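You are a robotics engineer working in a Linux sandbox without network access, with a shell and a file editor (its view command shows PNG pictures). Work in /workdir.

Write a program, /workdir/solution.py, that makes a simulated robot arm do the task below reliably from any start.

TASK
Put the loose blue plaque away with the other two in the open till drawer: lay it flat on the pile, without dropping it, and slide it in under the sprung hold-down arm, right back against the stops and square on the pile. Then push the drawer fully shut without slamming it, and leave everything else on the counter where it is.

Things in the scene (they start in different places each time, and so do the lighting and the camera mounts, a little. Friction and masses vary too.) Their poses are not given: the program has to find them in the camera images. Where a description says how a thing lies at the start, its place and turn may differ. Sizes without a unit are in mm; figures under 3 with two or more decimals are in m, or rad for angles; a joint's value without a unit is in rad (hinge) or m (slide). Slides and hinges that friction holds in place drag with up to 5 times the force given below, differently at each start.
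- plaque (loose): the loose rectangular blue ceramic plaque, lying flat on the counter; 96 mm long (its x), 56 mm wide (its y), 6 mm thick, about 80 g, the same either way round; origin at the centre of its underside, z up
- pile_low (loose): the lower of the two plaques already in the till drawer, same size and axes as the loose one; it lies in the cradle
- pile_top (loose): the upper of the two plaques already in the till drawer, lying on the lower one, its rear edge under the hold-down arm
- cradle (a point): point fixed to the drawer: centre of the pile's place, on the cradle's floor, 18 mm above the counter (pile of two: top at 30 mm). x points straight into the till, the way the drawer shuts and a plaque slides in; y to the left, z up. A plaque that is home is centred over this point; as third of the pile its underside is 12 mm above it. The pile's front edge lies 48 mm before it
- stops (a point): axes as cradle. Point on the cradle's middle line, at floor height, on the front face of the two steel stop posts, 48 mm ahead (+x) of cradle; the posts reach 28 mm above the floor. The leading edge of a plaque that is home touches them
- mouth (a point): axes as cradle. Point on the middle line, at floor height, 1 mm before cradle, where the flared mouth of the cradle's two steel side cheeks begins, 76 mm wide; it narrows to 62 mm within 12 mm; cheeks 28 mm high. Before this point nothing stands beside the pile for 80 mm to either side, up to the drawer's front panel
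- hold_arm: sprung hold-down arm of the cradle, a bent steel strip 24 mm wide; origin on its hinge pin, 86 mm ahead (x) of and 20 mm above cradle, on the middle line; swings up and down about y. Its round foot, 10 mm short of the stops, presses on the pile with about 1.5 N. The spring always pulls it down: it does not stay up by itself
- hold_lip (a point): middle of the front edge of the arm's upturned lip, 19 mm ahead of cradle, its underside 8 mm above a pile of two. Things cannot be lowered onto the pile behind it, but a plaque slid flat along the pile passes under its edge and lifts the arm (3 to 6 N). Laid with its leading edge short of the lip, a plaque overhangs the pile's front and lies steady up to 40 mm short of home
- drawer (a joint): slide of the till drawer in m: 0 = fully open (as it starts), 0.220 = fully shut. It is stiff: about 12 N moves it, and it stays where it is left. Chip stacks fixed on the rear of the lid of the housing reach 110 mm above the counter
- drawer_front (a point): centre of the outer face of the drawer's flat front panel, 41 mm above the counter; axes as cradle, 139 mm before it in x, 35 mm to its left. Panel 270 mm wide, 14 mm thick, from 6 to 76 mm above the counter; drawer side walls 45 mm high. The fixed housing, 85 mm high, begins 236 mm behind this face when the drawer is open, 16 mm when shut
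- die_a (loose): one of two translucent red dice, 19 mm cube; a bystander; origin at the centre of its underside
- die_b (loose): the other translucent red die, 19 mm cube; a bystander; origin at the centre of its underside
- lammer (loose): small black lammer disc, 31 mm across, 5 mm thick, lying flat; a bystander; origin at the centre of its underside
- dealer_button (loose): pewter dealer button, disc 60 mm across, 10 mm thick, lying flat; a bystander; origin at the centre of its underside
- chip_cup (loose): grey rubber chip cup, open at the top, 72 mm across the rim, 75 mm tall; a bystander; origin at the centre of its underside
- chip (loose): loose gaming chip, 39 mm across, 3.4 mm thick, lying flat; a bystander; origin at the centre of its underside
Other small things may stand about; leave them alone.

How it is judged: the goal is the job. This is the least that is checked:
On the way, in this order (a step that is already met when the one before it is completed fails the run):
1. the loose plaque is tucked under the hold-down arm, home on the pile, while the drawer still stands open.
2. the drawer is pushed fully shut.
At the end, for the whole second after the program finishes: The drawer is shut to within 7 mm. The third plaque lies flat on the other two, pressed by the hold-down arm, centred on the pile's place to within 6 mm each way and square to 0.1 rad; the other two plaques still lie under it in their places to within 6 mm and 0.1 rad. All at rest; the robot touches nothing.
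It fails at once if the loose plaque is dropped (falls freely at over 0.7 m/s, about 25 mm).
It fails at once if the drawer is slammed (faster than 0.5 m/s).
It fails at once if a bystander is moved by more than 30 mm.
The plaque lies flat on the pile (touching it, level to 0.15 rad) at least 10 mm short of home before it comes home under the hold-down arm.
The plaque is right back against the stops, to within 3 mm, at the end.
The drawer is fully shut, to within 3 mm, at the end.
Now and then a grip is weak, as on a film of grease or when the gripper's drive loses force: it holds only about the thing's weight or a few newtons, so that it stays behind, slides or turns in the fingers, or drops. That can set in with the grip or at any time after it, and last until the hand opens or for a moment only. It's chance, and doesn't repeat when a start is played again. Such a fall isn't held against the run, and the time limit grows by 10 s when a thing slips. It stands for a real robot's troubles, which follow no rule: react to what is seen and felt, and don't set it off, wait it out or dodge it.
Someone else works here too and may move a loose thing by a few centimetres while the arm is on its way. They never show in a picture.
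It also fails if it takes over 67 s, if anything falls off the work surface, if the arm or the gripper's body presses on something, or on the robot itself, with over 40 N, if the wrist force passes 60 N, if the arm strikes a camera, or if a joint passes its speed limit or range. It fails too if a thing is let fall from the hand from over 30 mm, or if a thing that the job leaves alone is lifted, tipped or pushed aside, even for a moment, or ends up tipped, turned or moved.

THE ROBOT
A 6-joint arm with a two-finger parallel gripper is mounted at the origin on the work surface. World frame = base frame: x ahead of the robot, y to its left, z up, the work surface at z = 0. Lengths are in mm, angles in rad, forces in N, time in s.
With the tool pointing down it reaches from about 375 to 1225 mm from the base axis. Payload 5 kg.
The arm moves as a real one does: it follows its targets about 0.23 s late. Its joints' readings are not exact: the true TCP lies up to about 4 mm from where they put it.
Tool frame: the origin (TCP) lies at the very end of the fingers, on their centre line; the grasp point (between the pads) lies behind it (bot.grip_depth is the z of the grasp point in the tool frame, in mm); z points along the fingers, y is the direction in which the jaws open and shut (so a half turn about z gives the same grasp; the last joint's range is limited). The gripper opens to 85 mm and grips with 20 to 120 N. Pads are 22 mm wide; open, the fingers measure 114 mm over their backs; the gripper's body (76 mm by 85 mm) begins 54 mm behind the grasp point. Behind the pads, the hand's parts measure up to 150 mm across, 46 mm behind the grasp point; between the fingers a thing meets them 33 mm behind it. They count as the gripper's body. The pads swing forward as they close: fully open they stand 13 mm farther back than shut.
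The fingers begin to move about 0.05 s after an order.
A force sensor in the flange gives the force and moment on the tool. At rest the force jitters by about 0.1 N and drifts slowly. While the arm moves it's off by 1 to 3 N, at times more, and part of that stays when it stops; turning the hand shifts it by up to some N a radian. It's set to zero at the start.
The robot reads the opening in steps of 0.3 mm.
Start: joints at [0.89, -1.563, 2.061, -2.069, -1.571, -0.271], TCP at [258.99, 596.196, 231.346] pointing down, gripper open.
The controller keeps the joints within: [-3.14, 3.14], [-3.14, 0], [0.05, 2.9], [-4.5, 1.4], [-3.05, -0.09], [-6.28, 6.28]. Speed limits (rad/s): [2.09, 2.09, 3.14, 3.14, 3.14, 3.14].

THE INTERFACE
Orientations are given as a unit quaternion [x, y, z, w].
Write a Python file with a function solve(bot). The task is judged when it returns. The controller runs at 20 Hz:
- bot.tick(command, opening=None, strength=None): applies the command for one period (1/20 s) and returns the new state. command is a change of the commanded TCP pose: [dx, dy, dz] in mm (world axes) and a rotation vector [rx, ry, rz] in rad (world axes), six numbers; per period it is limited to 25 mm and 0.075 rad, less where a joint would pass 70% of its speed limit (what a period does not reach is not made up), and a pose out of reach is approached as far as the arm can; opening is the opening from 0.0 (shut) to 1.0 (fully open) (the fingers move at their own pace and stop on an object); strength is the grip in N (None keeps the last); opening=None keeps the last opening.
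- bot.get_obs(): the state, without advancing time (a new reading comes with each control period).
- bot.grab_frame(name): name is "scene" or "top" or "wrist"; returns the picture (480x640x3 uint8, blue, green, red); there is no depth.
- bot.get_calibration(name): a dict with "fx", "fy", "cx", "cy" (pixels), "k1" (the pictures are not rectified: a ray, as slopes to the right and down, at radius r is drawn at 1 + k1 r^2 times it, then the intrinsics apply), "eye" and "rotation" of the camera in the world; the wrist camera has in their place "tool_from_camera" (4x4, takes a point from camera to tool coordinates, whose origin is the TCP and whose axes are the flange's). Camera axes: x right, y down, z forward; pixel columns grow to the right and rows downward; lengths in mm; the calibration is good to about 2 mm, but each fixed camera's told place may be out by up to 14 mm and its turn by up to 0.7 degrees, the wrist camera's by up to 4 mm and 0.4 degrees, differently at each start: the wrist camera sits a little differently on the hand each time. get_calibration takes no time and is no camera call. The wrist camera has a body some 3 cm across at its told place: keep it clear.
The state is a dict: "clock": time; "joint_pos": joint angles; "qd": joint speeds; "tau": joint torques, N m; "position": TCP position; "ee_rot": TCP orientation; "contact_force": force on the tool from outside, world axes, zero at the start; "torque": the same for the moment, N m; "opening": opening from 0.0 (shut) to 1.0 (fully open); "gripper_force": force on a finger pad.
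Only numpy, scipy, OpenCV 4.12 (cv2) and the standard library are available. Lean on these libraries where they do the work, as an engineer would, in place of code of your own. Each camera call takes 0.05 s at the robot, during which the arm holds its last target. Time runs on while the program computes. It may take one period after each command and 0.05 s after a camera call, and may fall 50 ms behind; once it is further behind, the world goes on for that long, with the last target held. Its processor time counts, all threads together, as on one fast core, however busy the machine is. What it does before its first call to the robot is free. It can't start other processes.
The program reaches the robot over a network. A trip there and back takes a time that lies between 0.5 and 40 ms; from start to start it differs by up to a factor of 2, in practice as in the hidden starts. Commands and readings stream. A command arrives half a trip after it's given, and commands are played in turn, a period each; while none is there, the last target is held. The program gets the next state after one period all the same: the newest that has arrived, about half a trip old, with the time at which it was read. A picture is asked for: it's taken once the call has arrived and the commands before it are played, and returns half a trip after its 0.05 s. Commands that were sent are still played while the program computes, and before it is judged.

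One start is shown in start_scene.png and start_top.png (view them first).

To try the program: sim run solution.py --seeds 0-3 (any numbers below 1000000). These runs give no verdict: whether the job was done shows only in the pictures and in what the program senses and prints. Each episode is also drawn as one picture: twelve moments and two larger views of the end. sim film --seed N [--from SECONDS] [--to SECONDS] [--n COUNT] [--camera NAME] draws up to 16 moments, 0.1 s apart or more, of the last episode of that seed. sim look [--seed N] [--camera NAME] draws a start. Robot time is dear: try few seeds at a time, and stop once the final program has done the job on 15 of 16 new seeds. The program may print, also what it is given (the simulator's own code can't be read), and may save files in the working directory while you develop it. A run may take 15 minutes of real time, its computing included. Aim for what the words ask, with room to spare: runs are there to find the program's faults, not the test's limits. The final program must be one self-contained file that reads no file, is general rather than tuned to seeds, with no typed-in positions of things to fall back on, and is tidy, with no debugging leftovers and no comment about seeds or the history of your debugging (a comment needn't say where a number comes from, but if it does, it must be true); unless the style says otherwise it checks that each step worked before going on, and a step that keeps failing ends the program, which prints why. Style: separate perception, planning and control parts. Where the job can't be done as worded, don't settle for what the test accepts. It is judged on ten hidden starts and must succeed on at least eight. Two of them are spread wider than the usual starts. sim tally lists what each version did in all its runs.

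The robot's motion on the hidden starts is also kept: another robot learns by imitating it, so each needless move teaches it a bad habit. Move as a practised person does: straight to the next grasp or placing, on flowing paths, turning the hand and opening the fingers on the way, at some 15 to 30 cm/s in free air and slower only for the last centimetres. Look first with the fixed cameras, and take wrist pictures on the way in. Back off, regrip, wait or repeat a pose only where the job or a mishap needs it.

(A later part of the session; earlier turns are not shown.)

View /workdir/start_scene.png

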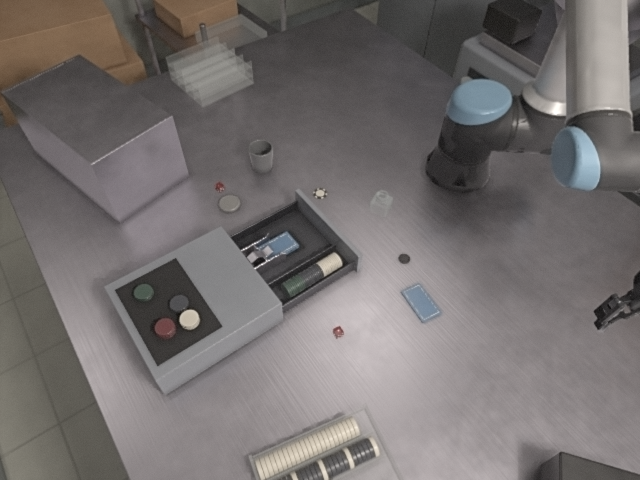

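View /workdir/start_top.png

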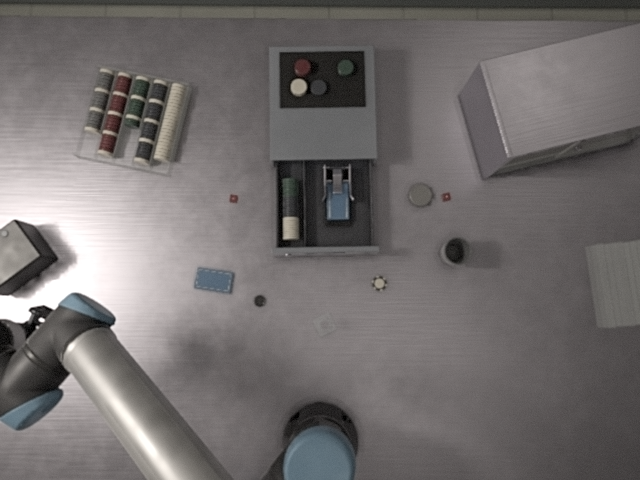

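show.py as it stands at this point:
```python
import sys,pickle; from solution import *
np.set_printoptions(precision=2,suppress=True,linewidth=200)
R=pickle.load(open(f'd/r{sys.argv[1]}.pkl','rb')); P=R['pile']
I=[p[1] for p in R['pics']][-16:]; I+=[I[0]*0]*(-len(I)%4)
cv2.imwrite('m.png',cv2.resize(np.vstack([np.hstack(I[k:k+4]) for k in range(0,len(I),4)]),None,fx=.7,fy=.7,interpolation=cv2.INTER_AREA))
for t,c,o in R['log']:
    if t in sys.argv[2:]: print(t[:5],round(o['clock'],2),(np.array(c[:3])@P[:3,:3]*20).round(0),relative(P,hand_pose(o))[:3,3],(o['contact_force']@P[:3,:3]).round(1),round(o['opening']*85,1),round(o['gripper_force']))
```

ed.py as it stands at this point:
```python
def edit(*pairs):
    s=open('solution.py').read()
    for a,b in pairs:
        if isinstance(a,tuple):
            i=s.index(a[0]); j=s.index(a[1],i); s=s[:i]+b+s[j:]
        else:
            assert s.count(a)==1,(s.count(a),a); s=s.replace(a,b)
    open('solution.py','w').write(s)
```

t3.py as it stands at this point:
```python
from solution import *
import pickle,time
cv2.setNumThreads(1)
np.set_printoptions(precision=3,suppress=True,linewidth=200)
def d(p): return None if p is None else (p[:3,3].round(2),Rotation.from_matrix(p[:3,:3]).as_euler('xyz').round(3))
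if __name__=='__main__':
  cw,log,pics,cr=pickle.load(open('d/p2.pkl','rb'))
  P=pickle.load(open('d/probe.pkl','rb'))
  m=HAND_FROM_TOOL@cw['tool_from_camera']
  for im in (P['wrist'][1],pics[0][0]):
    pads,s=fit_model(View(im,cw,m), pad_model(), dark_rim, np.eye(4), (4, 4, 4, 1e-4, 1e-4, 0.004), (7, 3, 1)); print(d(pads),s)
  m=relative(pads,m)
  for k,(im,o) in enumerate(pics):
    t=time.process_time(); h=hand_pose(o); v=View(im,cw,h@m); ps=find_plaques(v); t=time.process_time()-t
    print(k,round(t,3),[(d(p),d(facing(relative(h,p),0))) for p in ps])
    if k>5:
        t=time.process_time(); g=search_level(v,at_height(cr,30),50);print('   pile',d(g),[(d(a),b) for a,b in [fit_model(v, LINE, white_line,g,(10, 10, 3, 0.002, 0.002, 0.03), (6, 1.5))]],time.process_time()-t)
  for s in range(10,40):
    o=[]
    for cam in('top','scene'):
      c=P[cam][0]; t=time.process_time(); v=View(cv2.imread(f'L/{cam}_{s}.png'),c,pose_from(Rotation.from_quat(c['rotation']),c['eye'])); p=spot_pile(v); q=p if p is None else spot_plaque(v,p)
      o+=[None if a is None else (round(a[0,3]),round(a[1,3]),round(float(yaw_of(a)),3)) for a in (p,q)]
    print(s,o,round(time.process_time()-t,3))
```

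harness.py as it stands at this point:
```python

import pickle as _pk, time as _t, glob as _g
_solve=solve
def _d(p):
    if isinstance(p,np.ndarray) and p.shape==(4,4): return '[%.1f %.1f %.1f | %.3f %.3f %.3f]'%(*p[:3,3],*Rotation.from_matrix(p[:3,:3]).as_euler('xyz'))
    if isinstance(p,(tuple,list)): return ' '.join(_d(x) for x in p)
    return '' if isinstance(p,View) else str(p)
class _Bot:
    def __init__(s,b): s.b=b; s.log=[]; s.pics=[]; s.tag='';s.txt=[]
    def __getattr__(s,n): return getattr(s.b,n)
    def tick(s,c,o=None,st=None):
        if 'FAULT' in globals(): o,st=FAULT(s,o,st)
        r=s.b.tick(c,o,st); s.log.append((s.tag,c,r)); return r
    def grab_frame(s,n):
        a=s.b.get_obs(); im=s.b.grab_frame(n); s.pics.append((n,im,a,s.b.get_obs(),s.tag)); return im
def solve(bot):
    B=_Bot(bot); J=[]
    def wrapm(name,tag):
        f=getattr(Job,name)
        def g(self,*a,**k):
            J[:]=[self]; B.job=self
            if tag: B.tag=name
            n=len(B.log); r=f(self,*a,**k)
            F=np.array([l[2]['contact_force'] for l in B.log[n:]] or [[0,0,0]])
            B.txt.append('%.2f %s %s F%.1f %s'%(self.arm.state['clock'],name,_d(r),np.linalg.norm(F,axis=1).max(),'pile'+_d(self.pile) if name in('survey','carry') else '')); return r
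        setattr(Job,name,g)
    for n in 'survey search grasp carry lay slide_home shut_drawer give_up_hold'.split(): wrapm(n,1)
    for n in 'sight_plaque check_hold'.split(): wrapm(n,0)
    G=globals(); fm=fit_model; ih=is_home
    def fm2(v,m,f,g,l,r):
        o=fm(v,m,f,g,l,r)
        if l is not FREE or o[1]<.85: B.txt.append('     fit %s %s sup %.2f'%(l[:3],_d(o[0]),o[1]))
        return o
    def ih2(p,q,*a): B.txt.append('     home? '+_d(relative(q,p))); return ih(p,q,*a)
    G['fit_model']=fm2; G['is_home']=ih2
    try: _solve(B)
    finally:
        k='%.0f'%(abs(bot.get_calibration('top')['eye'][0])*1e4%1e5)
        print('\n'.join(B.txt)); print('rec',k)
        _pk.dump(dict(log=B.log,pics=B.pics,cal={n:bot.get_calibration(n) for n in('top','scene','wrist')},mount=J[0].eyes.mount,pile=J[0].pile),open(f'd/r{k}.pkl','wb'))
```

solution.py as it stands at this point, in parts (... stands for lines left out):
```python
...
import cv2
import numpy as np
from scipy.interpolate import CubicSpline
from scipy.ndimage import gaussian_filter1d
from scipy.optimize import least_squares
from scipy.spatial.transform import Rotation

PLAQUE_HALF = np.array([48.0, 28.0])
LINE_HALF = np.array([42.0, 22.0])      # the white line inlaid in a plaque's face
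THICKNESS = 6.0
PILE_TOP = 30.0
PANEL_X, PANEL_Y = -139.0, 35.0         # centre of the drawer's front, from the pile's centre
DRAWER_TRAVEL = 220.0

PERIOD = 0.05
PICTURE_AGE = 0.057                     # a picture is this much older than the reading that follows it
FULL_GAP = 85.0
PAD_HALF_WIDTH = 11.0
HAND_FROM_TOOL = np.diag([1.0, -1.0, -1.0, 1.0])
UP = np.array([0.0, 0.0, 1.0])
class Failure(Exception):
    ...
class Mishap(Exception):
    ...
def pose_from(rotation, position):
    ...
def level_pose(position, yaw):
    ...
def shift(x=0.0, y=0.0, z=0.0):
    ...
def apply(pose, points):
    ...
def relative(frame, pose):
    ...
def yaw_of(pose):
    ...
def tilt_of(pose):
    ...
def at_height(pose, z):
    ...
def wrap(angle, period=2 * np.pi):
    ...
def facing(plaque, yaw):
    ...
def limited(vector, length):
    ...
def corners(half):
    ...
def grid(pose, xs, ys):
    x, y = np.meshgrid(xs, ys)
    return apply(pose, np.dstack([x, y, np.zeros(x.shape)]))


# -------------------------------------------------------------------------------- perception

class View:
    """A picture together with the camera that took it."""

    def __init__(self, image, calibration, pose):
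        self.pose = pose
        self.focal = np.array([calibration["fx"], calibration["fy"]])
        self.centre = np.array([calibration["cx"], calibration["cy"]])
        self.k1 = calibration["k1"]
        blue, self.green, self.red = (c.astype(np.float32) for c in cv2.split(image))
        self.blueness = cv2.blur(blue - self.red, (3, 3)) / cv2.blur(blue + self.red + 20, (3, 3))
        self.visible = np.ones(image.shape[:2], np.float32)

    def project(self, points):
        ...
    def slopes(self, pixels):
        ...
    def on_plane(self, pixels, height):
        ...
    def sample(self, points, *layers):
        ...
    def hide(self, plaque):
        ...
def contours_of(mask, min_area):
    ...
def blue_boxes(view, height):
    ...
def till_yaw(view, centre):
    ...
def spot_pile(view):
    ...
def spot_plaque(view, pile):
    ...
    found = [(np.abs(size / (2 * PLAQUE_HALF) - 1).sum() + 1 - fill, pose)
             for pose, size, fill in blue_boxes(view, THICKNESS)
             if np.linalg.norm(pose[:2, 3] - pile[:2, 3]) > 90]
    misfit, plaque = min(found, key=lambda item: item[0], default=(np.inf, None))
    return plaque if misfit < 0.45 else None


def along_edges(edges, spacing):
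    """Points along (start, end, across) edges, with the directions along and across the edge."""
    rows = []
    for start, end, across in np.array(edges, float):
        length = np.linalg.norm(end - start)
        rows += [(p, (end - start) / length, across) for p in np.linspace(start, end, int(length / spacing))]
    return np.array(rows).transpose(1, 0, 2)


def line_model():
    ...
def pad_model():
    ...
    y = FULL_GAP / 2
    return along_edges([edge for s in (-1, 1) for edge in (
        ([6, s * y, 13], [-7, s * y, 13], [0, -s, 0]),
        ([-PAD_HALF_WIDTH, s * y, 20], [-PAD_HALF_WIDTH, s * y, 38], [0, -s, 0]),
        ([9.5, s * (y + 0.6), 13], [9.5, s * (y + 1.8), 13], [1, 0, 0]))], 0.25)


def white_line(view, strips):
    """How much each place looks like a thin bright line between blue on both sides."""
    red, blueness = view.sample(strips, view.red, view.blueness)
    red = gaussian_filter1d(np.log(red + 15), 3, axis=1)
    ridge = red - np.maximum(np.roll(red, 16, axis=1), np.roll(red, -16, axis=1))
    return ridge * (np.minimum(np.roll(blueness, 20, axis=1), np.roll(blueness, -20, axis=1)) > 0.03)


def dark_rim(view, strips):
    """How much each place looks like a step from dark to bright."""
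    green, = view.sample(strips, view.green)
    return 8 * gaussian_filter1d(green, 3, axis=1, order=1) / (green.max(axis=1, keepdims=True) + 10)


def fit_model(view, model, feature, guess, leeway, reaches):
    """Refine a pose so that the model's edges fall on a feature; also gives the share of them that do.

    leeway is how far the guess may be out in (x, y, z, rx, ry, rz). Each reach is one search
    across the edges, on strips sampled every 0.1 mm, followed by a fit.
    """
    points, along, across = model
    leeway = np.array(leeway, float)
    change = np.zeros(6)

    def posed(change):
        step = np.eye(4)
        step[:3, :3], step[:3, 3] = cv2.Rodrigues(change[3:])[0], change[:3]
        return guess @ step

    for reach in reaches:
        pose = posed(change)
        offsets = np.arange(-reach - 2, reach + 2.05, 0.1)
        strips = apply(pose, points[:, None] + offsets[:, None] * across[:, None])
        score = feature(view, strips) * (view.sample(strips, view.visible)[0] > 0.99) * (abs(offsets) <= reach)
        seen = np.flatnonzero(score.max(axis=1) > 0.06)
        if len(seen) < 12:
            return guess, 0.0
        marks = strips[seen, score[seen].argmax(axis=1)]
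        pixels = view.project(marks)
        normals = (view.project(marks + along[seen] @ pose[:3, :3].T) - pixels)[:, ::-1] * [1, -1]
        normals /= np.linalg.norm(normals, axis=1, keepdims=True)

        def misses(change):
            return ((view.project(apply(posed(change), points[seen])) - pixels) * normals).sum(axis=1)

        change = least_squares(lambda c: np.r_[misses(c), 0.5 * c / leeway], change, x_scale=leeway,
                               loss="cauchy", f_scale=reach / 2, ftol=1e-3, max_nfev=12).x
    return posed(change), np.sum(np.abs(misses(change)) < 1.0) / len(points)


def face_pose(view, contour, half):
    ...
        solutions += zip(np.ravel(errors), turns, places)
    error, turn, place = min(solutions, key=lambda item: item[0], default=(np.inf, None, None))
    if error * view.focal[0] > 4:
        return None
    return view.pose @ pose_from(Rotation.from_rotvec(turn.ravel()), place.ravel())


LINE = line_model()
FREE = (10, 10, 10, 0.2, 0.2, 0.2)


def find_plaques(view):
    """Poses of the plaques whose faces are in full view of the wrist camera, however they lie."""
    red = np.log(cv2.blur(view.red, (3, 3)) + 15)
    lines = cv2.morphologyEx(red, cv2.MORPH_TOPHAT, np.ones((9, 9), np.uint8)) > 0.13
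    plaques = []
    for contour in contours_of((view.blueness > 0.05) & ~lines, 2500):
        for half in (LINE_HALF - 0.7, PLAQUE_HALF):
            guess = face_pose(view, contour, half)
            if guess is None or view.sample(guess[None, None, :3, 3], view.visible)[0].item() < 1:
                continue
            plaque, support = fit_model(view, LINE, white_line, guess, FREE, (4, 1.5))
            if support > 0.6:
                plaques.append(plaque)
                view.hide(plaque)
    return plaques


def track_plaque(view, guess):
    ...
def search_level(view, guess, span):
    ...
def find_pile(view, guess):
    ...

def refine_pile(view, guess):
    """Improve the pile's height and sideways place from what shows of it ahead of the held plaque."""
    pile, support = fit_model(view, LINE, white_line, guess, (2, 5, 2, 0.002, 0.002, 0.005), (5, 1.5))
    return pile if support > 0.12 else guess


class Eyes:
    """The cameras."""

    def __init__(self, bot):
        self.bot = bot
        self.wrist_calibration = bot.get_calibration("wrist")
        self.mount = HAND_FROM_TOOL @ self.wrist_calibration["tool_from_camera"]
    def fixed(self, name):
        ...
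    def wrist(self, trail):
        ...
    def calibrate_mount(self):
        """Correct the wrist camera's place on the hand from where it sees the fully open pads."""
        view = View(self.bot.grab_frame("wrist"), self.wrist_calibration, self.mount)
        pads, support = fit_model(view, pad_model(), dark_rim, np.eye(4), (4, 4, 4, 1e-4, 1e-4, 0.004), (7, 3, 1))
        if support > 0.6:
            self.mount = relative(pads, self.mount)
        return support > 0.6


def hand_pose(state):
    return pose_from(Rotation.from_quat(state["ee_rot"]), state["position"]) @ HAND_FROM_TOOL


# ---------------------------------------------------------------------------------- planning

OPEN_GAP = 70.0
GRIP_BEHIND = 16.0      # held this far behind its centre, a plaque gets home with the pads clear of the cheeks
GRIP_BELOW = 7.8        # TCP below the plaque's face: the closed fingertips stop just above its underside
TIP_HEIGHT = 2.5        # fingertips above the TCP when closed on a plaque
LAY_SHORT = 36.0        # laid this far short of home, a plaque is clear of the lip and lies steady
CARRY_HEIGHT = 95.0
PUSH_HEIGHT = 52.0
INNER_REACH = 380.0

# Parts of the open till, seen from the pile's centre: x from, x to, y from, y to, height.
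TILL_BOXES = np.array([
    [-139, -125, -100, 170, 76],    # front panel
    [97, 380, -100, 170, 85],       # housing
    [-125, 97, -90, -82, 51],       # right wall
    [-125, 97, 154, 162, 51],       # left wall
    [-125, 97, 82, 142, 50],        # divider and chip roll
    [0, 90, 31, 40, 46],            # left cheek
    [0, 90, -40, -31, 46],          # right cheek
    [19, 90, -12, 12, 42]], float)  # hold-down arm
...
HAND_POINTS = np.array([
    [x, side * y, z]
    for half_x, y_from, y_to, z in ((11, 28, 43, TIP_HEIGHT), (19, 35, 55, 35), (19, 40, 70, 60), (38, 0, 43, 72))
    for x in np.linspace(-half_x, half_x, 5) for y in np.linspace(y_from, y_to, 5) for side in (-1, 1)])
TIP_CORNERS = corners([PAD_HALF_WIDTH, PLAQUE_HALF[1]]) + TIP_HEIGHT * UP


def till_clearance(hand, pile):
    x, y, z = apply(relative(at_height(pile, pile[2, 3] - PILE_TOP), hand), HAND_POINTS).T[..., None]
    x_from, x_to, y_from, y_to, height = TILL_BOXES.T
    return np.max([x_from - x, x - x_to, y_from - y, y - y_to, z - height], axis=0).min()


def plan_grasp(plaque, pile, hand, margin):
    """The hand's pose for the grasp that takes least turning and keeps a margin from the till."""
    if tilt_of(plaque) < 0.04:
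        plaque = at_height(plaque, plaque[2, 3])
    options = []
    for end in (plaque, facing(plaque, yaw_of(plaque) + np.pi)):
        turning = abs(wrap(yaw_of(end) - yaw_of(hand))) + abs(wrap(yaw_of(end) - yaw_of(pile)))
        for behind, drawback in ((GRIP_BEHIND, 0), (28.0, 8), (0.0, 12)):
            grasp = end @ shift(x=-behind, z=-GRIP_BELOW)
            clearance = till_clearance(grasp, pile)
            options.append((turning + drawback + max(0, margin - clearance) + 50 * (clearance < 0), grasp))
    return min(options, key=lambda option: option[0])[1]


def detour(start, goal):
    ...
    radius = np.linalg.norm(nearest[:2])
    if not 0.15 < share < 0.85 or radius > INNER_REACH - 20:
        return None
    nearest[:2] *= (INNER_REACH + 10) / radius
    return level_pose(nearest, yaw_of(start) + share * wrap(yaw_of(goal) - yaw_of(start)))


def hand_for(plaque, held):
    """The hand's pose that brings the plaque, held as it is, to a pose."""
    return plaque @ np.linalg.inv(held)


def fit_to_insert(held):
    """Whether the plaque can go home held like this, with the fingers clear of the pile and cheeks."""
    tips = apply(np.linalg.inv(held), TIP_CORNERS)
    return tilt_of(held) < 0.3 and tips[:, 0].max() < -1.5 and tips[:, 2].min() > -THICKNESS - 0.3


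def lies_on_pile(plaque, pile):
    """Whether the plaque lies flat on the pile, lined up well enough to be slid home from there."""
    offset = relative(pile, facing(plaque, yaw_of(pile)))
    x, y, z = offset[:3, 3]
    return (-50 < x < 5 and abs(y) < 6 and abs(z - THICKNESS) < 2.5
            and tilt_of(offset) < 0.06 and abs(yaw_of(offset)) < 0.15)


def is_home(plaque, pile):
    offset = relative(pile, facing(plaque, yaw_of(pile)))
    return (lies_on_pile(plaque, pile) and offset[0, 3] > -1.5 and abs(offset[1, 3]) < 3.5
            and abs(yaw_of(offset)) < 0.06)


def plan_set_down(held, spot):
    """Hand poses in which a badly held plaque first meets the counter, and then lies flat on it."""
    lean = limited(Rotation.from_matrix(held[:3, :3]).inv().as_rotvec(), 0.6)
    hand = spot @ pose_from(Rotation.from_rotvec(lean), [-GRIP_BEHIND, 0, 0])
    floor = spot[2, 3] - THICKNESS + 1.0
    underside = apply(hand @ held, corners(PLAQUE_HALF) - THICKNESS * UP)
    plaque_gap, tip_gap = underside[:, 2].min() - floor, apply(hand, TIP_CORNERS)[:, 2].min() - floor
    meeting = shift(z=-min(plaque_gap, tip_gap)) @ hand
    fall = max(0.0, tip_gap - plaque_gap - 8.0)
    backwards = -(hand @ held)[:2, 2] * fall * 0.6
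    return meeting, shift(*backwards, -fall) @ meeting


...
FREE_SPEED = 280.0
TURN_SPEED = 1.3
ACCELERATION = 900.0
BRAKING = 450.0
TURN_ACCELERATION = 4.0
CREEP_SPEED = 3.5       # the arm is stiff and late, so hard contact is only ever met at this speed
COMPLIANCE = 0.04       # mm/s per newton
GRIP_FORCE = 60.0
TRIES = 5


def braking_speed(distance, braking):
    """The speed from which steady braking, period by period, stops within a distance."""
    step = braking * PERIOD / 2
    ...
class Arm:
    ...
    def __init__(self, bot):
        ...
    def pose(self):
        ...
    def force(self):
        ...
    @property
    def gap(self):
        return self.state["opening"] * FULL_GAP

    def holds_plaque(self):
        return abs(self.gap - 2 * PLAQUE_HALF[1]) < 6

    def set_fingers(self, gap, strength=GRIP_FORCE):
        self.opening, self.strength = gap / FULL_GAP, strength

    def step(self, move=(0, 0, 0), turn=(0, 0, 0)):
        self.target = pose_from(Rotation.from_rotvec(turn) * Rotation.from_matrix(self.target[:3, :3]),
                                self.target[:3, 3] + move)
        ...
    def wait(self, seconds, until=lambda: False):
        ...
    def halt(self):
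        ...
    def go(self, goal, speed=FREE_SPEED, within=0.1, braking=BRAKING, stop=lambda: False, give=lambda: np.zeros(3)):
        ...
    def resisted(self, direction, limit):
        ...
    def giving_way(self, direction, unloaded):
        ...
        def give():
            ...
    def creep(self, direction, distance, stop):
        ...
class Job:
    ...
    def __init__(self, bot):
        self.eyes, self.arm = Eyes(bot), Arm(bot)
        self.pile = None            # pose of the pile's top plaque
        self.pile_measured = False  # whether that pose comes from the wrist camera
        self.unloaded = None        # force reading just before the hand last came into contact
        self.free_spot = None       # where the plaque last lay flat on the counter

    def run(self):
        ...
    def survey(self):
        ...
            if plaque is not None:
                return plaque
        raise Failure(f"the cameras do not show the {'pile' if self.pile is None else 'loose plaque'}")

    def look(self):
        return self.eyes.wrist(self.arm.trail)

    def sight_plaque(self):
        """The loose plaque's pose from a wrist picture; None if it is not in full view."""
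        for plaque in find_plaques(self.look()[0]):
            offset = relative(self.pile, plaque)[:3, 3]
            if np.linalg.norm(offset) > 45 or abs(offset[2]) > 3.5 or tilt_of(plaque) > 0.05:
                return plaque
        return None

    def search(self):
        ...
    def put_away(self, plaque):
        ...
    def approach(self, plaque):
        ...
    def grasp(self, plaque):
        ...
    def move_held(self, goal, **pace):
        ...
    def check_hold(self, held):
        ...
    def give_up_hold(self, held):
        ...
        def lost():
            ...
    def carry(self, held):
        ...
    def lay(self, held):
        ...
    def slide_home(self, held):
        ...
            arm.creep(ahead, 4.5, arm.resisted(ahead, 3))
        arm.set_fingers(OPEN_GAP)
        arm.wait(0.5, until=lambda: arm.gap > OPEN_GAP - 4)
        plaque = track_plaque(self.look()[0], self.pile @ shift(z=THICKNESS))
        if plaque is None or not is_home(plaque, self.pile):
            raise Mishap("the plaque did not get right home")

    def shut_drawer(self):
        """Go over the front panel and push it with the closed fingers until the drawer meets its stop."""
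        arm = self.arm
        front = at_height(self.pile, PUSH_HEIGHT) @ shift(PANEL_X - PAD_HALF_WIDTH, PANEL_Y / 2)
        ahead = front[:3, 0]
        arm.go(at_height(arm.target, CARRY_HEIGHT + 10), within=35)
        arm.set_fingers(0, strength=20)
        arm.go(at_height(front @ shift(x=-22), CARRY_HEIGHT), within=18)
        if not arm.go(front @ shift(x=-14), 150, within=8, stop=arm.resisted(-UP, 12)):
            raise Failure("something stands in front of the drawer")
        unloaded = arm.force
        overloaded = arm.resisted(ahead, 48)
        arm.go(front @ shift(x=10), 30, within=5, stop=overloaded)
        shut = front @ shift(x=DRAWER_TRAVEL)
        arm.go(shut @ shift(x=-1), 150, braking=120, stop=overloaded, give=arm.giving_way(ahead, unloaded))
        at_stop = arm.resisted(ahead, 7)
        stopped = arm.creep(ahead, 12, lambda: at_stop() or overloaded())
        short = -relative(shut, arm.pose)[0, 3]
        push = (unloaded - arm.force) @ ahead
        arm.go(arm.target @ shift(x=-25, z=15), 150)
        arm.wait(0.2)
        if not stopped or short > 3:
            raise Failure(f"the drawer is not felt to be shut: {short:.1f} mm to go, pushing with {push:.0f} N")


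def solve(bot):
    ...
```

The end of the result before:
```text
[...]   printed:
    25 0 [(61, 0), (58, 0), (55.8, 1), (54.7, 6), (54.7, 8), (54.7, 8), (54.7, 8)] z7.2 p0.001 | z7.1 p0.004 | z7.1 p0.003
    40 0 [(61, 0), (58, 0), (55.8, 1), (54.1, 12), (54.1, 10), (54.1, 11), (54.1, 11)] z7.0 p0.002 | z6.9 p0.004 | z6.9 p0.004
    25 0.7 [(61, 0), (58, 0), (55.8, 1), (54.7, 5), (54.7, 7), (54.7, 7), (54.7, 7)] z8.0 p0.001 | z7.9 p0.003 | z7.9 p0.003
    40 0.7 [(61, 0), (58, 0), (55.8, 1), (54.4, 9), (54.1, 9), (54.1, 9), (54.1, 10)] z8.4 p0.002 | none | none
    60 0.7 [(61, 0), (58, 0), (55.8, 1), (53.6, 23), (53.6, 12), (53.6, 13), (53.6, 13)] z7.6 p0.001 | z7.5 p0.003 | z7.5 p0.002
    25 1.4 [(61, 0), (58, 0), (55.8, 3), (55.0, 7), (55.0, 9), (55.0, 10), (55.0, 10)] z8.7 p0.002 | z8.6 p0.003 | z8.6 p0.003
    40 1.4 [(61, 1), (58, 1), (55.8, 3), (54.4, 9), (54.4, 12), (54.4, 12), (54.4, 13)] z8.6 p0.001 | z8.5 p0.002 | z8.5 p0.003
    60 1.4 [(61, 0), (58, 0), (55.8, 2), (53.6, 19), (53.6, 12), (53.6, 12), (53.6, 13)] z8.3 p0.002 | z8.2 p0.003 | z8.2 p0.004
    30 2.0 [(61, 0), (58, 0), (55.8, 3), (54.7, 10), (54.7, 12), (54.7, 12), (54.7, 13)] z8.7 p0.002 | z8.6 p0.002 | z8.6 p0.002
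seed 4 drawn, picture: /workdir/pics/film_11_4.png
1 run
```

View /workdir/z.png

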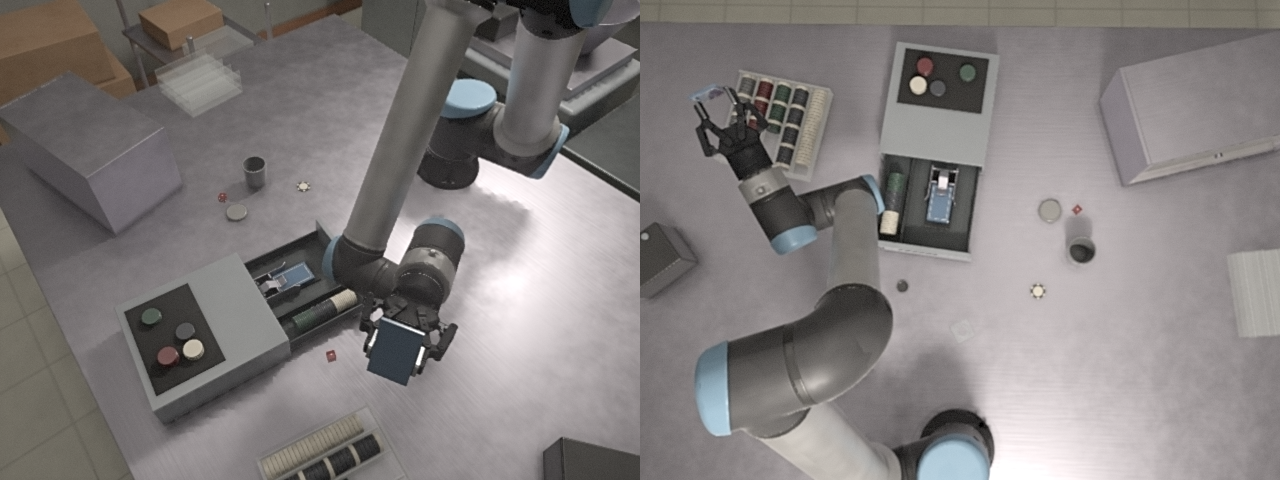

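```bash
cd /workdir; sim tally; python3 show.py 5472 carry | head -14; f=$(sim film --seed 4 --from 20.2 --to 23.2 --n 16 --camera wrist | grep -o '/work.*png'); cp $f z.png; python3 -c "
import pickle
cw,log,pics,cr=pickle.load(open('d/p2.pkl','rb'))
print([(round(o['opening']*85,1),round(o['gripper_force'])) for t,p,y,o in log[186:270:2]])"
```

View /workdir/z.png

```text
version 1, probe.py: 1 runs, on seeds 1; peak wrist force 0 N, highest fall 0 mm, largest shift of a thing to be left alone 0 mm
version 2, probe2.py: 1 runs, on seeds 1; peak wrist force 60 N, highest fall 0 mm, largest shift of a thing to be left alone 0 mm
version 3, probe2.py: 1 runs, on seeds 1; peak wrist force 16 N, highest fall 0 mm, largest shift of a thing to be left alone 0 mm
version 4, dev.py: 2 runs, on seeds 1-2; peak wrist force 37 N, highest fall 0 mm, largest shift of a thing to be left alone 0 mm
version 5, dev.py: 4 runs, on seeds 2-5; peak wrist force 34 N, highest fall 0 mm, largest shift of a thing to be left alone 0 mm
version 6, probe3.py: 1 runs, on seeds 4; peak wrist force 14 N, highest fall 1 mm, largest shift of a thing to be left alone 0 mm
version 7, probe3.py: 1 runs, on seeds 4; peak wrist force 14 N, highest fall 0 mm, largest shift of a thing to be left alone 0 mm
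The program as it stands hasn't run.
carry 4.16 [ 0.  0. 45.] [-111.64  390.07  -30.49] [ 0.3  4.9 13. ] 53.3 61
carry 4.21 [ 0.  0. 90.] [-111.64  390.08  -30.47] [ 0.8  5.2 12. ] 53.3 61
carry 4.26 [  0.   0. 135.] [-111.73  390.02  -30.29] [3.4 6.8 1.2] 53.3 63
carry 4.31 [  0.   0. 180.] [-112.08  389.76  -29.65] [ 2.5  5.7 -1.4] 53.1 63
carry 4.36 [  0.   0. 225.] [-112.29  389.6   -27.67] [ 2.6  6.1 -1.8] 54.4 35
carry 4.41 [  0.   0. 260.] [-112.35  389.55  -24.04] [ 2.3  6.  -1.8] 55.0 22
carry 4.46 [  0.   0. 238.] [-112.34  389.55  -18.62] [ 2.5  6.1 -3. ] 53.9 42
carry 4.51 [  0.   0. 215.] [-112.28  389.59  -11.38] [ 3.2  6.3 -2.4] 52.8 63
carry 4.56 [  0.   0. 193.] [-112.13  389.69   -2.6 ] [ 2.3  7.2 -2.3] 52.8 63
carry 4.69 [  0.   0. 170.] [-111.65  390.05   23.21] [3.2 5.8 0. ] 52.8 63
carry 4.74 [  5. -38. 148.] [-111.55  390.13   30.88] [3.4 6.4 0.3] 52.8 63
carry 4.79 [ 11. -76. 124.] [-111.68  390.01   37.41] [ 3.1  5.2 -0.1] 52.8 63
carry 4.84 [  16. -114.  100.] [-111.78  389.63   43.85] [ 2.7  7.  -0.4] 52.8 63
carry 4.89 [  21. -151.   75.] [-111.69  388.67   50.34] [ 2.9  7.6 -0.9] 52.8 63
[(53.3, 62), (53.3, 62), (53.3, 63), (53.3, 63), (53.3, 63), (53.3, 63), (53.3, 63), (53.3, 63), (53.3, 63), (53.3, 63), (53.3, 63), (53.3, 63), (53.3, 63), (53.3, 63), (53.3, 63), (53.3, 63), (53.3, 63), (53.3, 63), (53.3, 63), (53.3, 63), (53.3, 63), (53.3, 63), (53.3, 63), (53.3, 63), (53.3, 63), (55.5, 9), (53.1, 64), (53.1, 64), (53.1, 64), (53.1, 64), (53.1, 64), (53.1, 64), (53.1, 64), (53.1, 64), (53.1, 64), (53.1, 64), (53.1, 64), (53.1, 64), (53.1, 64), (53.1, 64), (53.1, 64), (53.1, 64)]
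```

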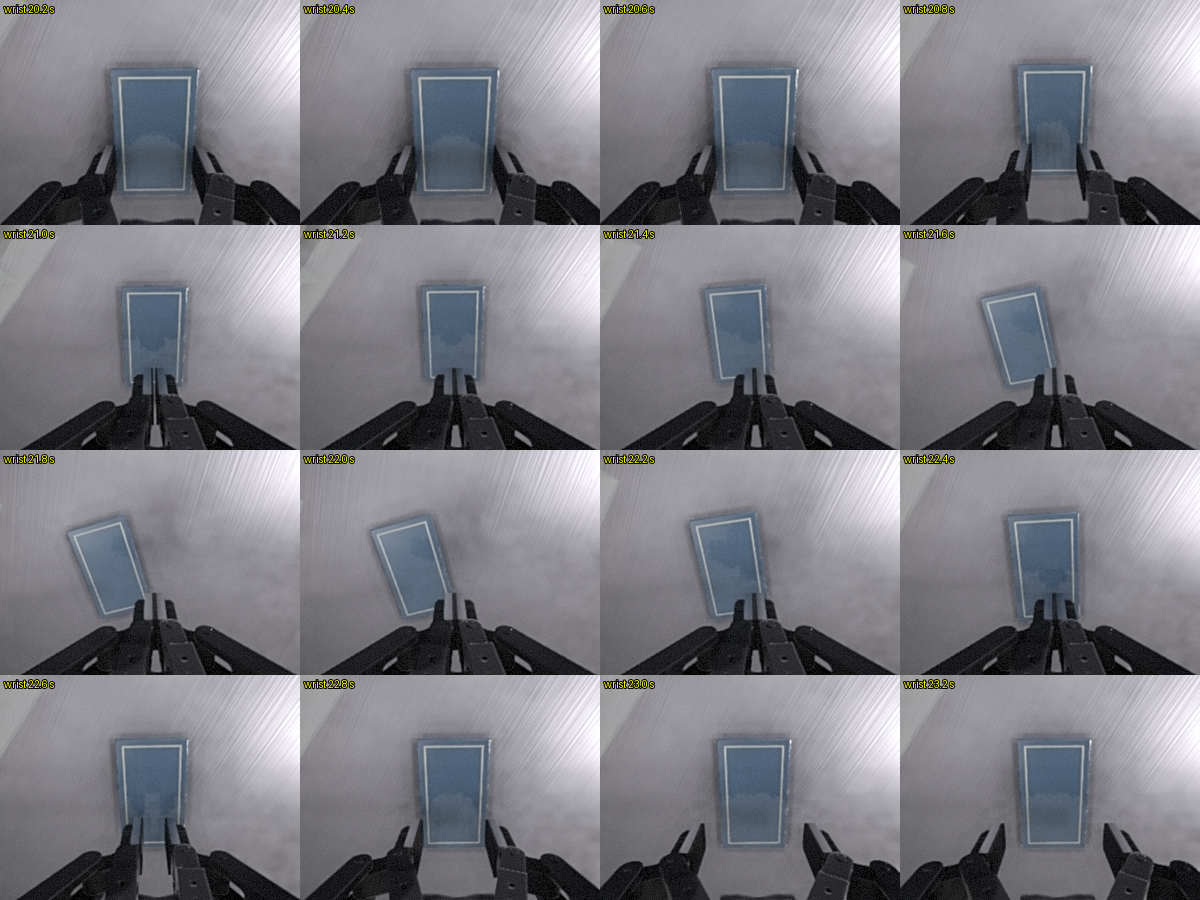

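```bash
cd /workdir; python3 - <<'E'
from ed import edit
edit(
("        self.blueness = cv2.blur(blue - self.red, (3, 3)) / cv2.blur(blue + self.red + 20, (3, 3))\n",
 "        self.chroma = cv2.blur(blue - self.red, (3, 3))\n        self.blueness = self.chroma / cv2.blur(blue + self.red + 20, (3, 3))\n"),
("# the white line inlaid in a plaque's face","# the white line on a plaque's face; its back is plain"),
(("def along_edges","def white_line"),'''def along_edges(edges):
    """Points along (start, end, across) edges, with the directions along and across the edge."""
    return np.array([(point, (end - start) / np.linalg.norm(end - start), across)
                     for start, end, across in np.array(edges, float)
                     for point in np.linspace(start, end, POINTS_PER_EDGE)]).transpose(1, 0, 2)


def rectangle_model(half):
    """A rectangle's two long edges, then its two ends."""
    x, y = half
    return along_edges([([2 - x, s * y, 0], [x - 2, s * y, 0], [0, s, 0]) for s in (-1, 1)]
                       + [([s * x, 2 - y, 0], [s * x, y - 2, 0], [s, 0, 0]) for s in (-1, 1)])


def outline_model(eye):
    """A plaque's bevelled outline seen from a point: the lower edge where a side shows, else the upper."""
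    model = points, _, across = rectangle_model(PLAQUE_HALF - 0.3)
    points[:, 2] = np.where(((eye - points) * across).sum(axis=1) > 0, 0.5 - THICKNESS, -0.5)
    return model


def pad_model():
    """The outline of the fully open pads' inner faces that the wrist camera sees, in the hand's frame."""
    y = FULL_GAP / 2
    return along_edges([edge for s in (-1, 1) for edge in (
        ([6, s * y, 13], [-7, s * y, 13], [0, -s, 0]),
        ([-PAD_HALF_WIDTH, s * y, 20], [-PAD_HALF_WIDTH, s * y, 38], [0, -s, 0]),
        ([9.5, s * (y + 0.6), 13], [9.5, s * (y + 1.8), 13], [1, 0, 0]))])


'''),
("def dark_rim",'''def blue_rim(view, strips):
    """How much each place looks like a step out of blue."""
    chroma, = view.sample(strips, view.chroma)
    return -gaussian_filter1d(chroma, 5, axis=1, order=1) / 8


def dark_rim'''),
("also gives the share of them that do.","also gives the share of each that does."),
("            return guess, 0.0\n","            return guess, np.zeros(len(points) // POINTS_PER_EDGE)\n"),
("    return posed(change), np.sum(np.abs(misses(change)) < 1.0) / len(points)\n",
"    hits = np.zeros(len(points))\n    hits[seen] = np.abs(misses(change)) < 1.0\n    return posed(change), hits.reshape(-1, POINTS_PER_EDGE).mean(axis=1)\n"),
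("class View:","POINTS_PER_EDGE = 36\n\n\nclass View:"),
(("LINE = line_model()","class Eyes"),'''def fit_line(view, guess, leeway):
    return fit_model(view, rectangle_model(LINE_HALF), white_line, guess, leeway, (5, 1.5))


def track_plaque(view, guess):
    """Pose of a plaque, either side up, that is within a few millimetres of a guess; None if none is."""
    leeway = (10, 10, 10, 0.2, 0.2, 0.2)
    plaque, support = fit_line(view, guess, leeway)
    if support[:2].min() > 0.4 and support[2:].max() > 0.45:
        return plaque
    if support[:2].max() > 0.5:
        return None
    outline = outline_model(relative(guess, view.pose)[:3, 3])
    plaque, support = fit_model(view, outline, blue_rim, guess, leeway, (4, 1.5))
    return plaque if support[:2].min() > 0.5 and support[2:].max() > 0.6 else None


def find_plaques(view):
    """Poses of the plaques whose faces are in full view of the wrist camera, however they lie."""
    red = np.log(cv2.blur(view.red, (3, 3)) + 15)
    lines = cv2.morphologyEx(red, cv2.MORPH_TOPHAT, np.ones((9, 9), np.uint8)) > 0.13
    for least_blue in (0.05, 0.025, 0.1):
        for contour in contours_of((view.blueness * view.visible > least_blue) & ~lines, 2500):
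            for half in (LINE_HALF - 0.7, PLAQUE_HALF):
                guess = face_pose(view, contour, half)
                plaque = None if guess is None else track_plaque(view, guess)
                if plaque is not None:
                    yield plaque
                    view.hide(plaque)
                    break


def search_level(view, guess, span=50):
    """Move a level guess by up to span to where a plaque's white line and blue face fit best."""
    x, y = PLAQUE_HALF + span
    red, blueness, visible = view.sample(grid(guess, np.arange(-x, x + 1), np.arange(-y, y + 1)),
                                         cv2.blur(view.red, (3, 3)), view.blueness, view.visible)
    blue = np.clip(cv2.blur(blueness, (7, 7)) / 0.08, 0, 1) * visible
    lines = np.minimum(cv2.morphologyEx(np.log(red + 15), cv2.MORPH_TOPHAT, np.ones((5, 5), np.uint8)) / 0.3, 1)
    face = np.ones((2 * PLAQUE_HALF[::-1] + 1).astype(int), np.float32)
    line = cv2.rectangle(0 * face, (PLAQUE_HALF - LINE_HALF).astype(int), (PLAQUE_HALF + LINE_HALF).astype(int), 1, 2)
    score = (cv2.matchTemplate(lines * blue, line / line.sum(), cv2.TM_CCORR)
             + 0.3 * cv2.matchTemplate(blue, face / face.sum(), cv2.TM_CCORR))
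    return guess @ shift(*(np.array(cv2.minMaxLoc(score)[3]) - span))


def find_pile(view, guess):
    """Pose of the pile's top from a wrist picture that shows its front end; None if it does not."""
    pile, support = fit_line(view, search_level(view, guess), (10, 10, 3, 0.002, 0.002, 0.03))
    return pile if support[:2].max() > 0.4 and support[2] > 0.25 else None


def refine_pile(view, guess):
    """Improve the pile's height and sideways place from what shows of it ahead of the held plaque."""
    pile, support = fit_line(view, guess, (2, 5, 2, 0.002, 0.002, 0.005))
    return pile if support[:2].min() > 0.1 else guess


'''),
("        if support > 0.6:\n            self.mount = relative(pads, self.mount)\n        return support > 0.6",
 "        found = support.mean() > 0.55\n        if found:\n            self.mount = relative(pads, self.mount)\n        return found"),
("GRIP_BELOW = 7.8","GRIP_BELOW = 8.2"),("TIP_HEIGHT = 2.5","TIP_HEIGHT = 2.7"),("GRIP_FORCE = 60.0","GRIP_FORCE = 40.0"),
("    options = []\n","    depth = GRIP_BELOW - (1.0 if lies_on_pile(plaque, pile) else 0.0)  # so as not to pinch the pile too\n    options = []\n"),
("z=-GRIP_BELOW)","z=-depth)"),
(("def is_home","def plan_set_down"),'''def is_home(plaque, pile, stops_felt):
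    """The pile may itself lie a little short of the stops, so sight alone has to show more than flush."""
    offset = relative(pile, facing(plaque, yaw_of(pile)))
    return (lies_on_pile(plaque, pile) and offset[0, 3] > (-1.0 if stops_felt else 0.8)
            and abs(offset[1, 3]) < 3.5 and abs(yaw_of(offset)) < 0.06)


'''),
("    def set_fingers","    def grips_firmly(self):\n        return self.holds_plaque() and self.state[\"gripper_force\"] > 0.6 * GRIP_FORCE\n\n    def set_fingers"),
("        self.unloaded = None ","        self.held = None            # pose of the plaque in the hand\n        self.unloaded = None "),
(("    def sight_plaque","    def shut_drawer"),'''    def sight_plaque(self, guess=None):
        """The loose plaque's pose from a wrist picture; None if it does not show."""
        view, _ = self.look()
        for plaque in find_plaques(view):
            if not is_pile_top(plaque, self.pile):
                return plaque
        plaque = None if guess is None else track_plaque(view, search_level(view, guess))
        return None if plaque is None or is_pile_top(plaque, self.pile) else plaque

    def search(self):
        """Find the plaque again after a mishap: from here, from higher up, then with the fixed cameras."""
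        arm = self.arm
        arm.set_fingers(OPEN_GAP)
        arm.wait(0.8, until=lambda: arm.gap > OPEN_GAP - 2)
        plaque = self.sight_plaque()
        for height in (CARRY_HEIGHT, 200.0):
            if plaque is None:
                arm.go(at_height(arm.target, max(height, arm.target[2, 3])))
                arm.wait(0.2)
                plaque = self.sight_plaque()
        return self.survey() if plaque is None else plaque

    def put_away(self, plaque):
        plaque = self.grasp(plaque)
        if not (self.pile_measured and lies_on_pile(plaque, self.pile)):
            self.carry()
            self.lay()
        self.slide_home()

    def approach(self, plaque):
        """Bring the open fingers just above the plaque, looking on the way; gives it and the grasp."""
        arm = self.arm
        arm.set_fingers(OPEN_GAP)
        grasp = plan_grasp(plaque, self.pile, arm.target, margin=8)
        if not in_line(arm.target, grasp, 12, 0.2):
            self.go_above(grasp)
            plaque = self.sight_plaque(plaque)
            if plaque is None:
                raise Mishap("the plaque is not where it was seen")
            grasp = plan_grasp(plaque, self.pile, arm.target, margin=2)
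        for _ in range(3):
            hover = 18.0
            if in_line(arm.target, grasp, 3, 0.05):
                hover = np.clip(relative(grasp, arm.target)[2, 3], 0.0, hover)
            if not arm.go(grasp @ shift(z=hover), within=0.5, braking=220, stop=arm.resisted(-UP, 15)):
                self.back_off()
            plaque = self.sight_plaque(plaque)
            if plaque is None:
                raise Mishap("the plaque is not where it was seen")
            grasp = plan_grasp(plaque, self.pile, arm.target, margin=2)
            if in_line(arm.target, grasp, 6, 0.1):
                return facing(plaque, yaw_of(grasp)), grasp
        raise Mishap("the plaque does not stay in one place")

    def go_above(self, grasp):
        arm = self.arm
        if arm.target[2, 3] < CARRY_HEIGHT - 10:
            arm.go(at_height(arm.target, CARRY_HEIGHT + 15), within=25)
        above = grasp @ shift(z=CARRY_HEIGHT)
        via = detour(arm.target, above)
        if via is not None:
            arm.go(via, within=100)
        arm.go(above, within=12)

    def back_off(self):
        self.arm.go(self.arm.pose @ shift(z=20))
        raise Mishap("the fingers met something beside the plaque")

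    def grasp(self, plaque):
        """Take hold of the plaque by its long edges; gives the pose in which it lay."""
        arm = self.arm
        plaque, grasp = self.approach(plaque)
        self.unloaded = arm.force
        if not arm.go(grasp, 45, braking=80, stop=arm.resisted(-UP, 8)):
            self.back_off()
        for gap in np.linspace(OPEN_GAP, 2 * PLAQUE_HALF[1] - 1, 7)[1:]:
            arm.set_fingers(gap)
            arm.step()
        arm.set_fingers(0)
        if not arm.wait(0.5, until=arm.grips_firmly):
            raise Mishap("the fingers did not close firmly on the plaque")
        if tilt_of(plaque) < 0.04 and plaque[2, 3] < THICKNESS + 4:
            self.free_spot = at_height(plaque, plaque[2, 3])
        self.held = relative(grasp, plaque)
        return plaque

    def move_plaque(self, goal, **pace):
        """Carry the held plaque towards a pose, stopping for a look at it if the grip gives."""
        arm = self.arm
        while not arm.go(hand_for(goal, self.held), **pace, stop=lambda: not arm.grips_firmly()):
            arm.wait(0.5, until=lambda: arm.grips_firmly() or not arm.holds_plaque())
            self.check_hold()

    def check_hold(self):
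        """Measure the plaque in the hand; gives the picture, with the plaque hidden."""
        arm = self.arm
        if not arm.holds_plaque():
            raise Mishap("the plaque slipped out of the fingers")
        view, hand = self.look()
        plaque = track_plaque(view, hand @ self.held)
        if plaque is None:
            plaque = next((p for p in find_plaques(view) if np.linalg.norm(p[:3, 3] - hand[:3, 3]) < 45), None)
        self.held = HANGING if plaque is None else facing(relative(hand, plaque), 0.0)
        if not (fit_to_insert(self.held) and arm.grips_firmly()):
            self.set_down()
        view.hide(plaque)
        return view

    def set_down(self):
        """Give up a bad hold, taking the plaque back to the counter if it is still in the fingers."""
        arm = self.arm

        def lost():
            return not arm.holds_plaque()

        if arm.wait(0.15, until=lost):
            raise Mishap("the plaque slipped out of the fingers")
        if self.free_spot is None:
            raise Failure("the plaque is badly held and no free place is known to set it down")
        meeting, lying = plan_set_down(self.held, self.free_spot)
        route = []
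        if np.linalg.norm(meeting[:2, 3] - arm.target[:2, 3]) > 30:
            above = shift(z=CARRY_HEIGHT) @ meeting
            route = [shift(z=max(0.0, above[2, 3] + 15 - arm.target[2, 3])) @ arm.target, above]
        if all(arm.go(pose, 200, within=20, stop=lost) for pose in route):
            pressing = arm.resisted(-UP, 10)
            if arm.go(meeting, 100, braking=60, stop=lambda: pressing() or lost()):
                arm.set_fingers(0, strength=20)
                arm.go(lying, 40, stop=lambda: pressing() or lost())
                arm.wait(0.3)
        raise Mishap("the plaque slipped out of the fingers" if lost() else "the plaque was set down for a new grip")

    def carry(self):
        """Lift the plaque and bring it over the drawer, measuring the pile from beside it on the way in."""
        plaque = self.arm.target @ self.held
        raised = at_height(plaque, CARRY_HEIGHT + 20)
        self.move_plaque(raised, within=45)
        self.check_hold()
        self.move_plaque(raised, within=28)
        side = np.sign(relative(self.pile, plaque)[1, 3])
        for beside in (62, 25, -25):
            if not self.pile_measured:
                self.move_plaque(at_height(self.pile @ shift(-LAY_SHORT, side * beside), CARRY_HEIGHT), within=3)
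                pile = find_pile(self.check_hold(), self.pile)
                if pile is not None:
                    self.pile, self.pile_measured = pile, True
        if not self.pile_measured:
            raise Failure("the wrist camera cannot make out the pile")
        self.move_plaque(at_height(self.pile @ shift(x=-LAY_SHORT), CARRY_HEIGHT), within=75)

    def lay(self):
        """Lower the plaque flat onto the pile, short of the hold-down arm's lip."""
        arm = self.arm
        place = shift(x=-LAY_SHORT, z=THICKNESS)
        self.move_plaque(shift(z=48) @ self.pile @ place, within=12, speed=150)
        for _ in range(3):
            self.move_plaque(shift(z=20) @ self.pile @ place, within=0.5, braking=150)
            self.pile = refine_pile(self.check_hold(), self.pile)
            laid = hand_for(self.pile @ place, self.held)
            self.unloaded = arm.force
            caught = arm.resisted(-UP, 5)
            if arm.go(shift(z=0.8) @ laid, 45, braking=80, stop=lambda: caught() or not arm.holds_plaque()):
                touching = arm.resisted(-UP, 1.8)
                arm.creep(-UP, 3.5, lambda: touching() or not arm.grips_firmly())
                if arm.holds_plaque() and arm.pose[2, 3] - laid[2, 3] < 2:
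                    return
        self.set_down()

    def slide_home(self):
        """Slide the plaque along the pile, under the hold-down arm, to the stops, and let go."""
        arm, ahead = self.arm, self.pile[:3, 0]
        home = hand_for(self.pile @ shift(z=THICKNESS), self.held)
        home[2, 3] = arm.target[2, 3]
        stops_felt = (arm.go(shift(*-ahead) @ home, 45, braking=60,
                             stop=arm.resisted(ahead, 12), give=arm.giving_way(ahead, self.unloaded))
                      and arm.creep(ahead, 5.5, arm.resisted(ahead, 3)))
        arm.set_fingers(OPEN_GAP)
        arm.wait(0.5, until=lambda: arm.gap > OPEN_GAP - 4)
        plaque = track_plaque(self.look()[0], self.pile @ shift(z=THICKNESS))
        if plaque is None or not is_home(plaque, self.pile, stops_felt):
            raise Mishap("the plaque did not get right home")

'''),
("CARRY_HEIGHT = 95.0","CARRY_HEIGHT = 100.0"),
("def hand_for(",'''def in_line(hand, grasp, sideways, turn):
    """Whether the open fingers are over or beside the plaque's edges, so that they can go straight to the grasp."""
    error = relative(grasp, hand)
    return abs(error[0, 3]) < 45 and abs(error[1, 3]) < sideways and abs(yaw_of(error)) < turn


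def hand_for('''),
("def lies_on_pile",'''def is_pile_top(plaque, pile):
    offset = relative(pile, plaque)[:3, 3]
    return np.linalg.norm(offset) < 45 and abs(offset[2]) < 3.5 and tilt_of(plaque) < 0.05


def lies_on_pile'''),
("\n\ndef till_clearance","HANGING = pose_from(Rotation.from_euler(\"y\", np.pi / 2), [0, 0, -GRIP_BEHIND])  # a held plaque that has swung out of sight\n\n\ndef till_clearance"),
("    return tilt_of(held) < 0.3 and tips[:, 0].max() < -1.5 and tips[:, 2].min() > -THICKNESS - 0.3","    return tilt_of(held) < 0.3 and tips[:, 0].max() < -1.5 and -THICKNESS - 0.8 < tips[:, 2].min() < -1.0"),
)
s=open('harness.py').read()
s=s.replace("give_up_hold","set_down").replace("if l is not FREE or o[1]<.85: B.txt.append('     fit %s %s sup %.2f'%(l[:3],_d(o[0]),o[1]))","if l[2]!=10 or o[1].mean()<.8: B.txt.append('     fit %s %s %s sup %s'%(f.__name__,l[:3],_d(o[0]),o[1].round(1)))").replace("else '')); return r","else _d(self.held) if name=='check_hold' else '')); return r").replace("+_d(relative(q,p))","+_d(relative(q,p))+str(a)")
open('harness.py','w').write(s)
E
cat > t5.py <<'E'
import sys,pickle,glob,time; from solution import *
from t3 import d
for f in glob.glob('d/r*.pkl'):
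    R=pickle.load(open(f,'rb')); cw=R['cal']['wrist']; print(f)
    m=HAND_FROM_TOOL@cw['tool_from_camera']
    p,s=fit_model(View(R['pics'][1][1],cw,m), pad_model(), dark_rim, np.eye(4), (4, 4, 4, 1e-4, 1e-4, 0.004), (7, 3, 1)); print(' pads',(relative(p,m)-R['mount'])[:3,3],s.round(1))
    for n,im,a,b,tag in R['pics'][2:9]:
        v=View(im,cw,(hand_pose(a)*.6+hand_pose(b)*.4)@R['mount']); t=time.process_time(); p=next(find_plaques(v),None); t=time.process_time()-t
        if p is None: print('  ',tag,'none',t); continue
        g=p@shift(1,1,1); q,s=fit_model(v,outline_model(relative(g,v.pose)[:3,3]),blue_rim,g,(10,10,10,.2,.2,.2),(4,1.5))
        v.hide(p); pl=find_pile(v,R['pile']@level_pose([20,-20,0],.02)) if tag=='carry' else None
        print('  ',tag,round(t,3),d(relative(p,q)),s.round(1),None if pl is None else relative(R['pile'],pl)[:3,3].round(1))
E
OMP_NUM_THREADS=1 python3 t5.py
```

```text
d/r46384.pkl
 pads [ 0.77  -0.115 -0.183] [1.  0.7 1.  1.  0.  1. ]
   grasp 0.027 (array([-0.53, -0.03, -0.65]), array([-0.   , -0.005,  0.   ])) [1. 1. 1. 1.] None
   grasp 0.022 (array([-0.24,  0.03, -0.54]), array([-0.002,  0.   , -0.   ])) [1.  1.  1.  0.9] None
   carry 0.022 (array([-0.25,  0.02, -0.53]), array([ 0.001,  0.001, -0.   ])) [0.8 0.7 1.  0.9] None
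   carry 0.023 (array([-0.25,  0.08, -0.19]), array([ 0.01 , -0.009, -0.002])) [0.8 0.7 1.  1. ] [ 0.6  0.6 -0.7]
   carry 0.024 (array([-0.6 , -0.02, -0.12]), array([ 0.007, -0.016, -0.002])) [0.8 0.8 1.  0.2] None
   slide_home 0.024 (array([-1.73, -0.1 , -0.74]), array([-0.001, -0.031,  0.007])) [1.  0.2 1.  0.2] None
d/r5472.pkl
 pads [ 0.766  0.116 -0.212] [1.  0.  1.  1.  0.9 1. ]
   grasp 0.023 (array([ 0.01,  0.04, -1.29]), array([ 0.008,  0.014, -0.002])) [1. 1. 1. 1.] None
   grasp 0.022 (array([-0.5 ,  0.09, -1.34]), array([-0.003,  0.003,  0.   ])) [0.9 1.  1.  0.9] None
   carry 0.022 (array([ 0.05,  0.13, -1.41]), array([0.   , 0.02 , 0.002])) [0.8 0.8 1.  1. ] None
   carry 0.023 (array([ 0.18,  0.02, -0.18]), array([-0.006,  0.   , -0.   ])) [0.7 0.7 1.  1. ] [-0.8 -0.7 -0. ]
   carry 0.024 (array([-0.09, -0.06, -0.12]), array([ 0.01 , -0.003,  0.001])) [0.8 0.8 0.3 0.8] None
   slide_home 0.024 (array([-0.08,  0.12, -0.39]), array([-0.022,  0.007,  0.001])) [0.9 1.  0.9 0.6] None
d/r63585.pkl
 pads [ 0.73 -0.   -0.19] [1.  0.  1.  1.  0.3 1. ]
   grasp 0.056 (array([ 0.77,  0.07, -0.37]), array([0.015, 0.02 , 0.003])) [1.  0.9 1.  0.9] None
   grasp 0.024 (array([-0.58, -0.07, -0.59]), array([-0.004, -0.014, -0.001])) [1. 1. 1. 1.] None
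   carry 0.022 (array([-0.61, -0.06, -0.55]), array([ 0.001, -0.012, -0.002])) [0.8 0.8 1.  1. ] None
   carry 0.071 (array([-0.15, -0.05, -0.27]), array([-0.001, -0.007,  0.001])) [0.8 0.4 1.  1. ] [-1.   1.1 -0.4]
   carry 0.021 (array([-0.15, -0.39, -0.69]), array([-0.019,  0.008,  0.018])) [0.3 0.9 1.  0.4] None
   slide_home 0.024 (array([-2.03, -0.14, -1.28]), array([-0.014, -0.029,  0.009])) [1.  0.5 1.  0.4] None
d/r22819.pkl
 pads [ 0.464 -0.011 -0.299] [1. 1. 1. 1. 1. 1.]
   grasp 0.024 (array([-0.28, -0.14, -0.41]), array([ 0.004, -0.009, -0.   ])) [1. 1. 1. 1.] None
   grasp 0.023 (array([-0.23, -0.11, -0.11]), array([ 0.01 , -0.015, -0.001])) [1. 1. 1. 1.] None
   carry 0.021 (array([-0.25, -0.09, -0.37]), array([ 0.008, -0.009, -0.002])) [0.8 0.7 1.  1. ] None
   carry 0.069 (array([-0.46, -0.01, -0.86]), array([ 0.012,  0.   , -0.003])) [0.8 0.4 1.  1. ] [ 0.8 -0.5 -1. ]
   carry 0.092 (array([-0.53, -0.58, -2.76]), array([ 0.019,  0.041, -0.01 ])) [0.8 0.5 1.  0.8] [ 0.5 -0.8 -0.9]
   carry 0.021 (array([-0.86, -0.61, -2.51]), array([ 0.013,  0.029, -0.006])) [0.7 0.5 1.  0.4] None
   slide_home 0.023 (array([-1.26, -0.22, -1.56]), array([-0.001, -0.001,  0.003])) [1.  0.4 1.  0.2] None
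d/r77887.pkl
 pads [ 0.96  -0.076 -0.07 ] [1. 0. 1. 1. 0. 1.]
   grasp 0.025 (array([ 0.43, -0.08, -0.94]), array([0.004, 0.007, 0.001])) [1. 1. 1. 1.] None
   grasp 0.02 (array([-0.33,  0.08, -0.71]), array([ 0.   , -0.004,  0.001])) [1. 1. 1. 1.] None
   carry 0.024 (array([-0.5 ,  0.06, -0.78]), array([-0.002, -0.007,  0.001])) [0.8 0.8 1.  1. ] None
   carry 0.023 (array([-0.04,  0.03, -0.13]), array([-0.011, -0.007, -0.002])) [0.7 0.8 1.  1. ] [-0.5  0.8 -0.3]
   carry 0.026 (array([0.02, 0.03, 0.01]), array([-0.001, -0.009, -0.001])) [0.7 0.8 1.  0.4] None
   slide_home 0.024 (array([-1.79, -0.04, -1.  ]), array([-0.007, -0.028,  0.   ])) [0.6 0.6 1.  0.4] None
```

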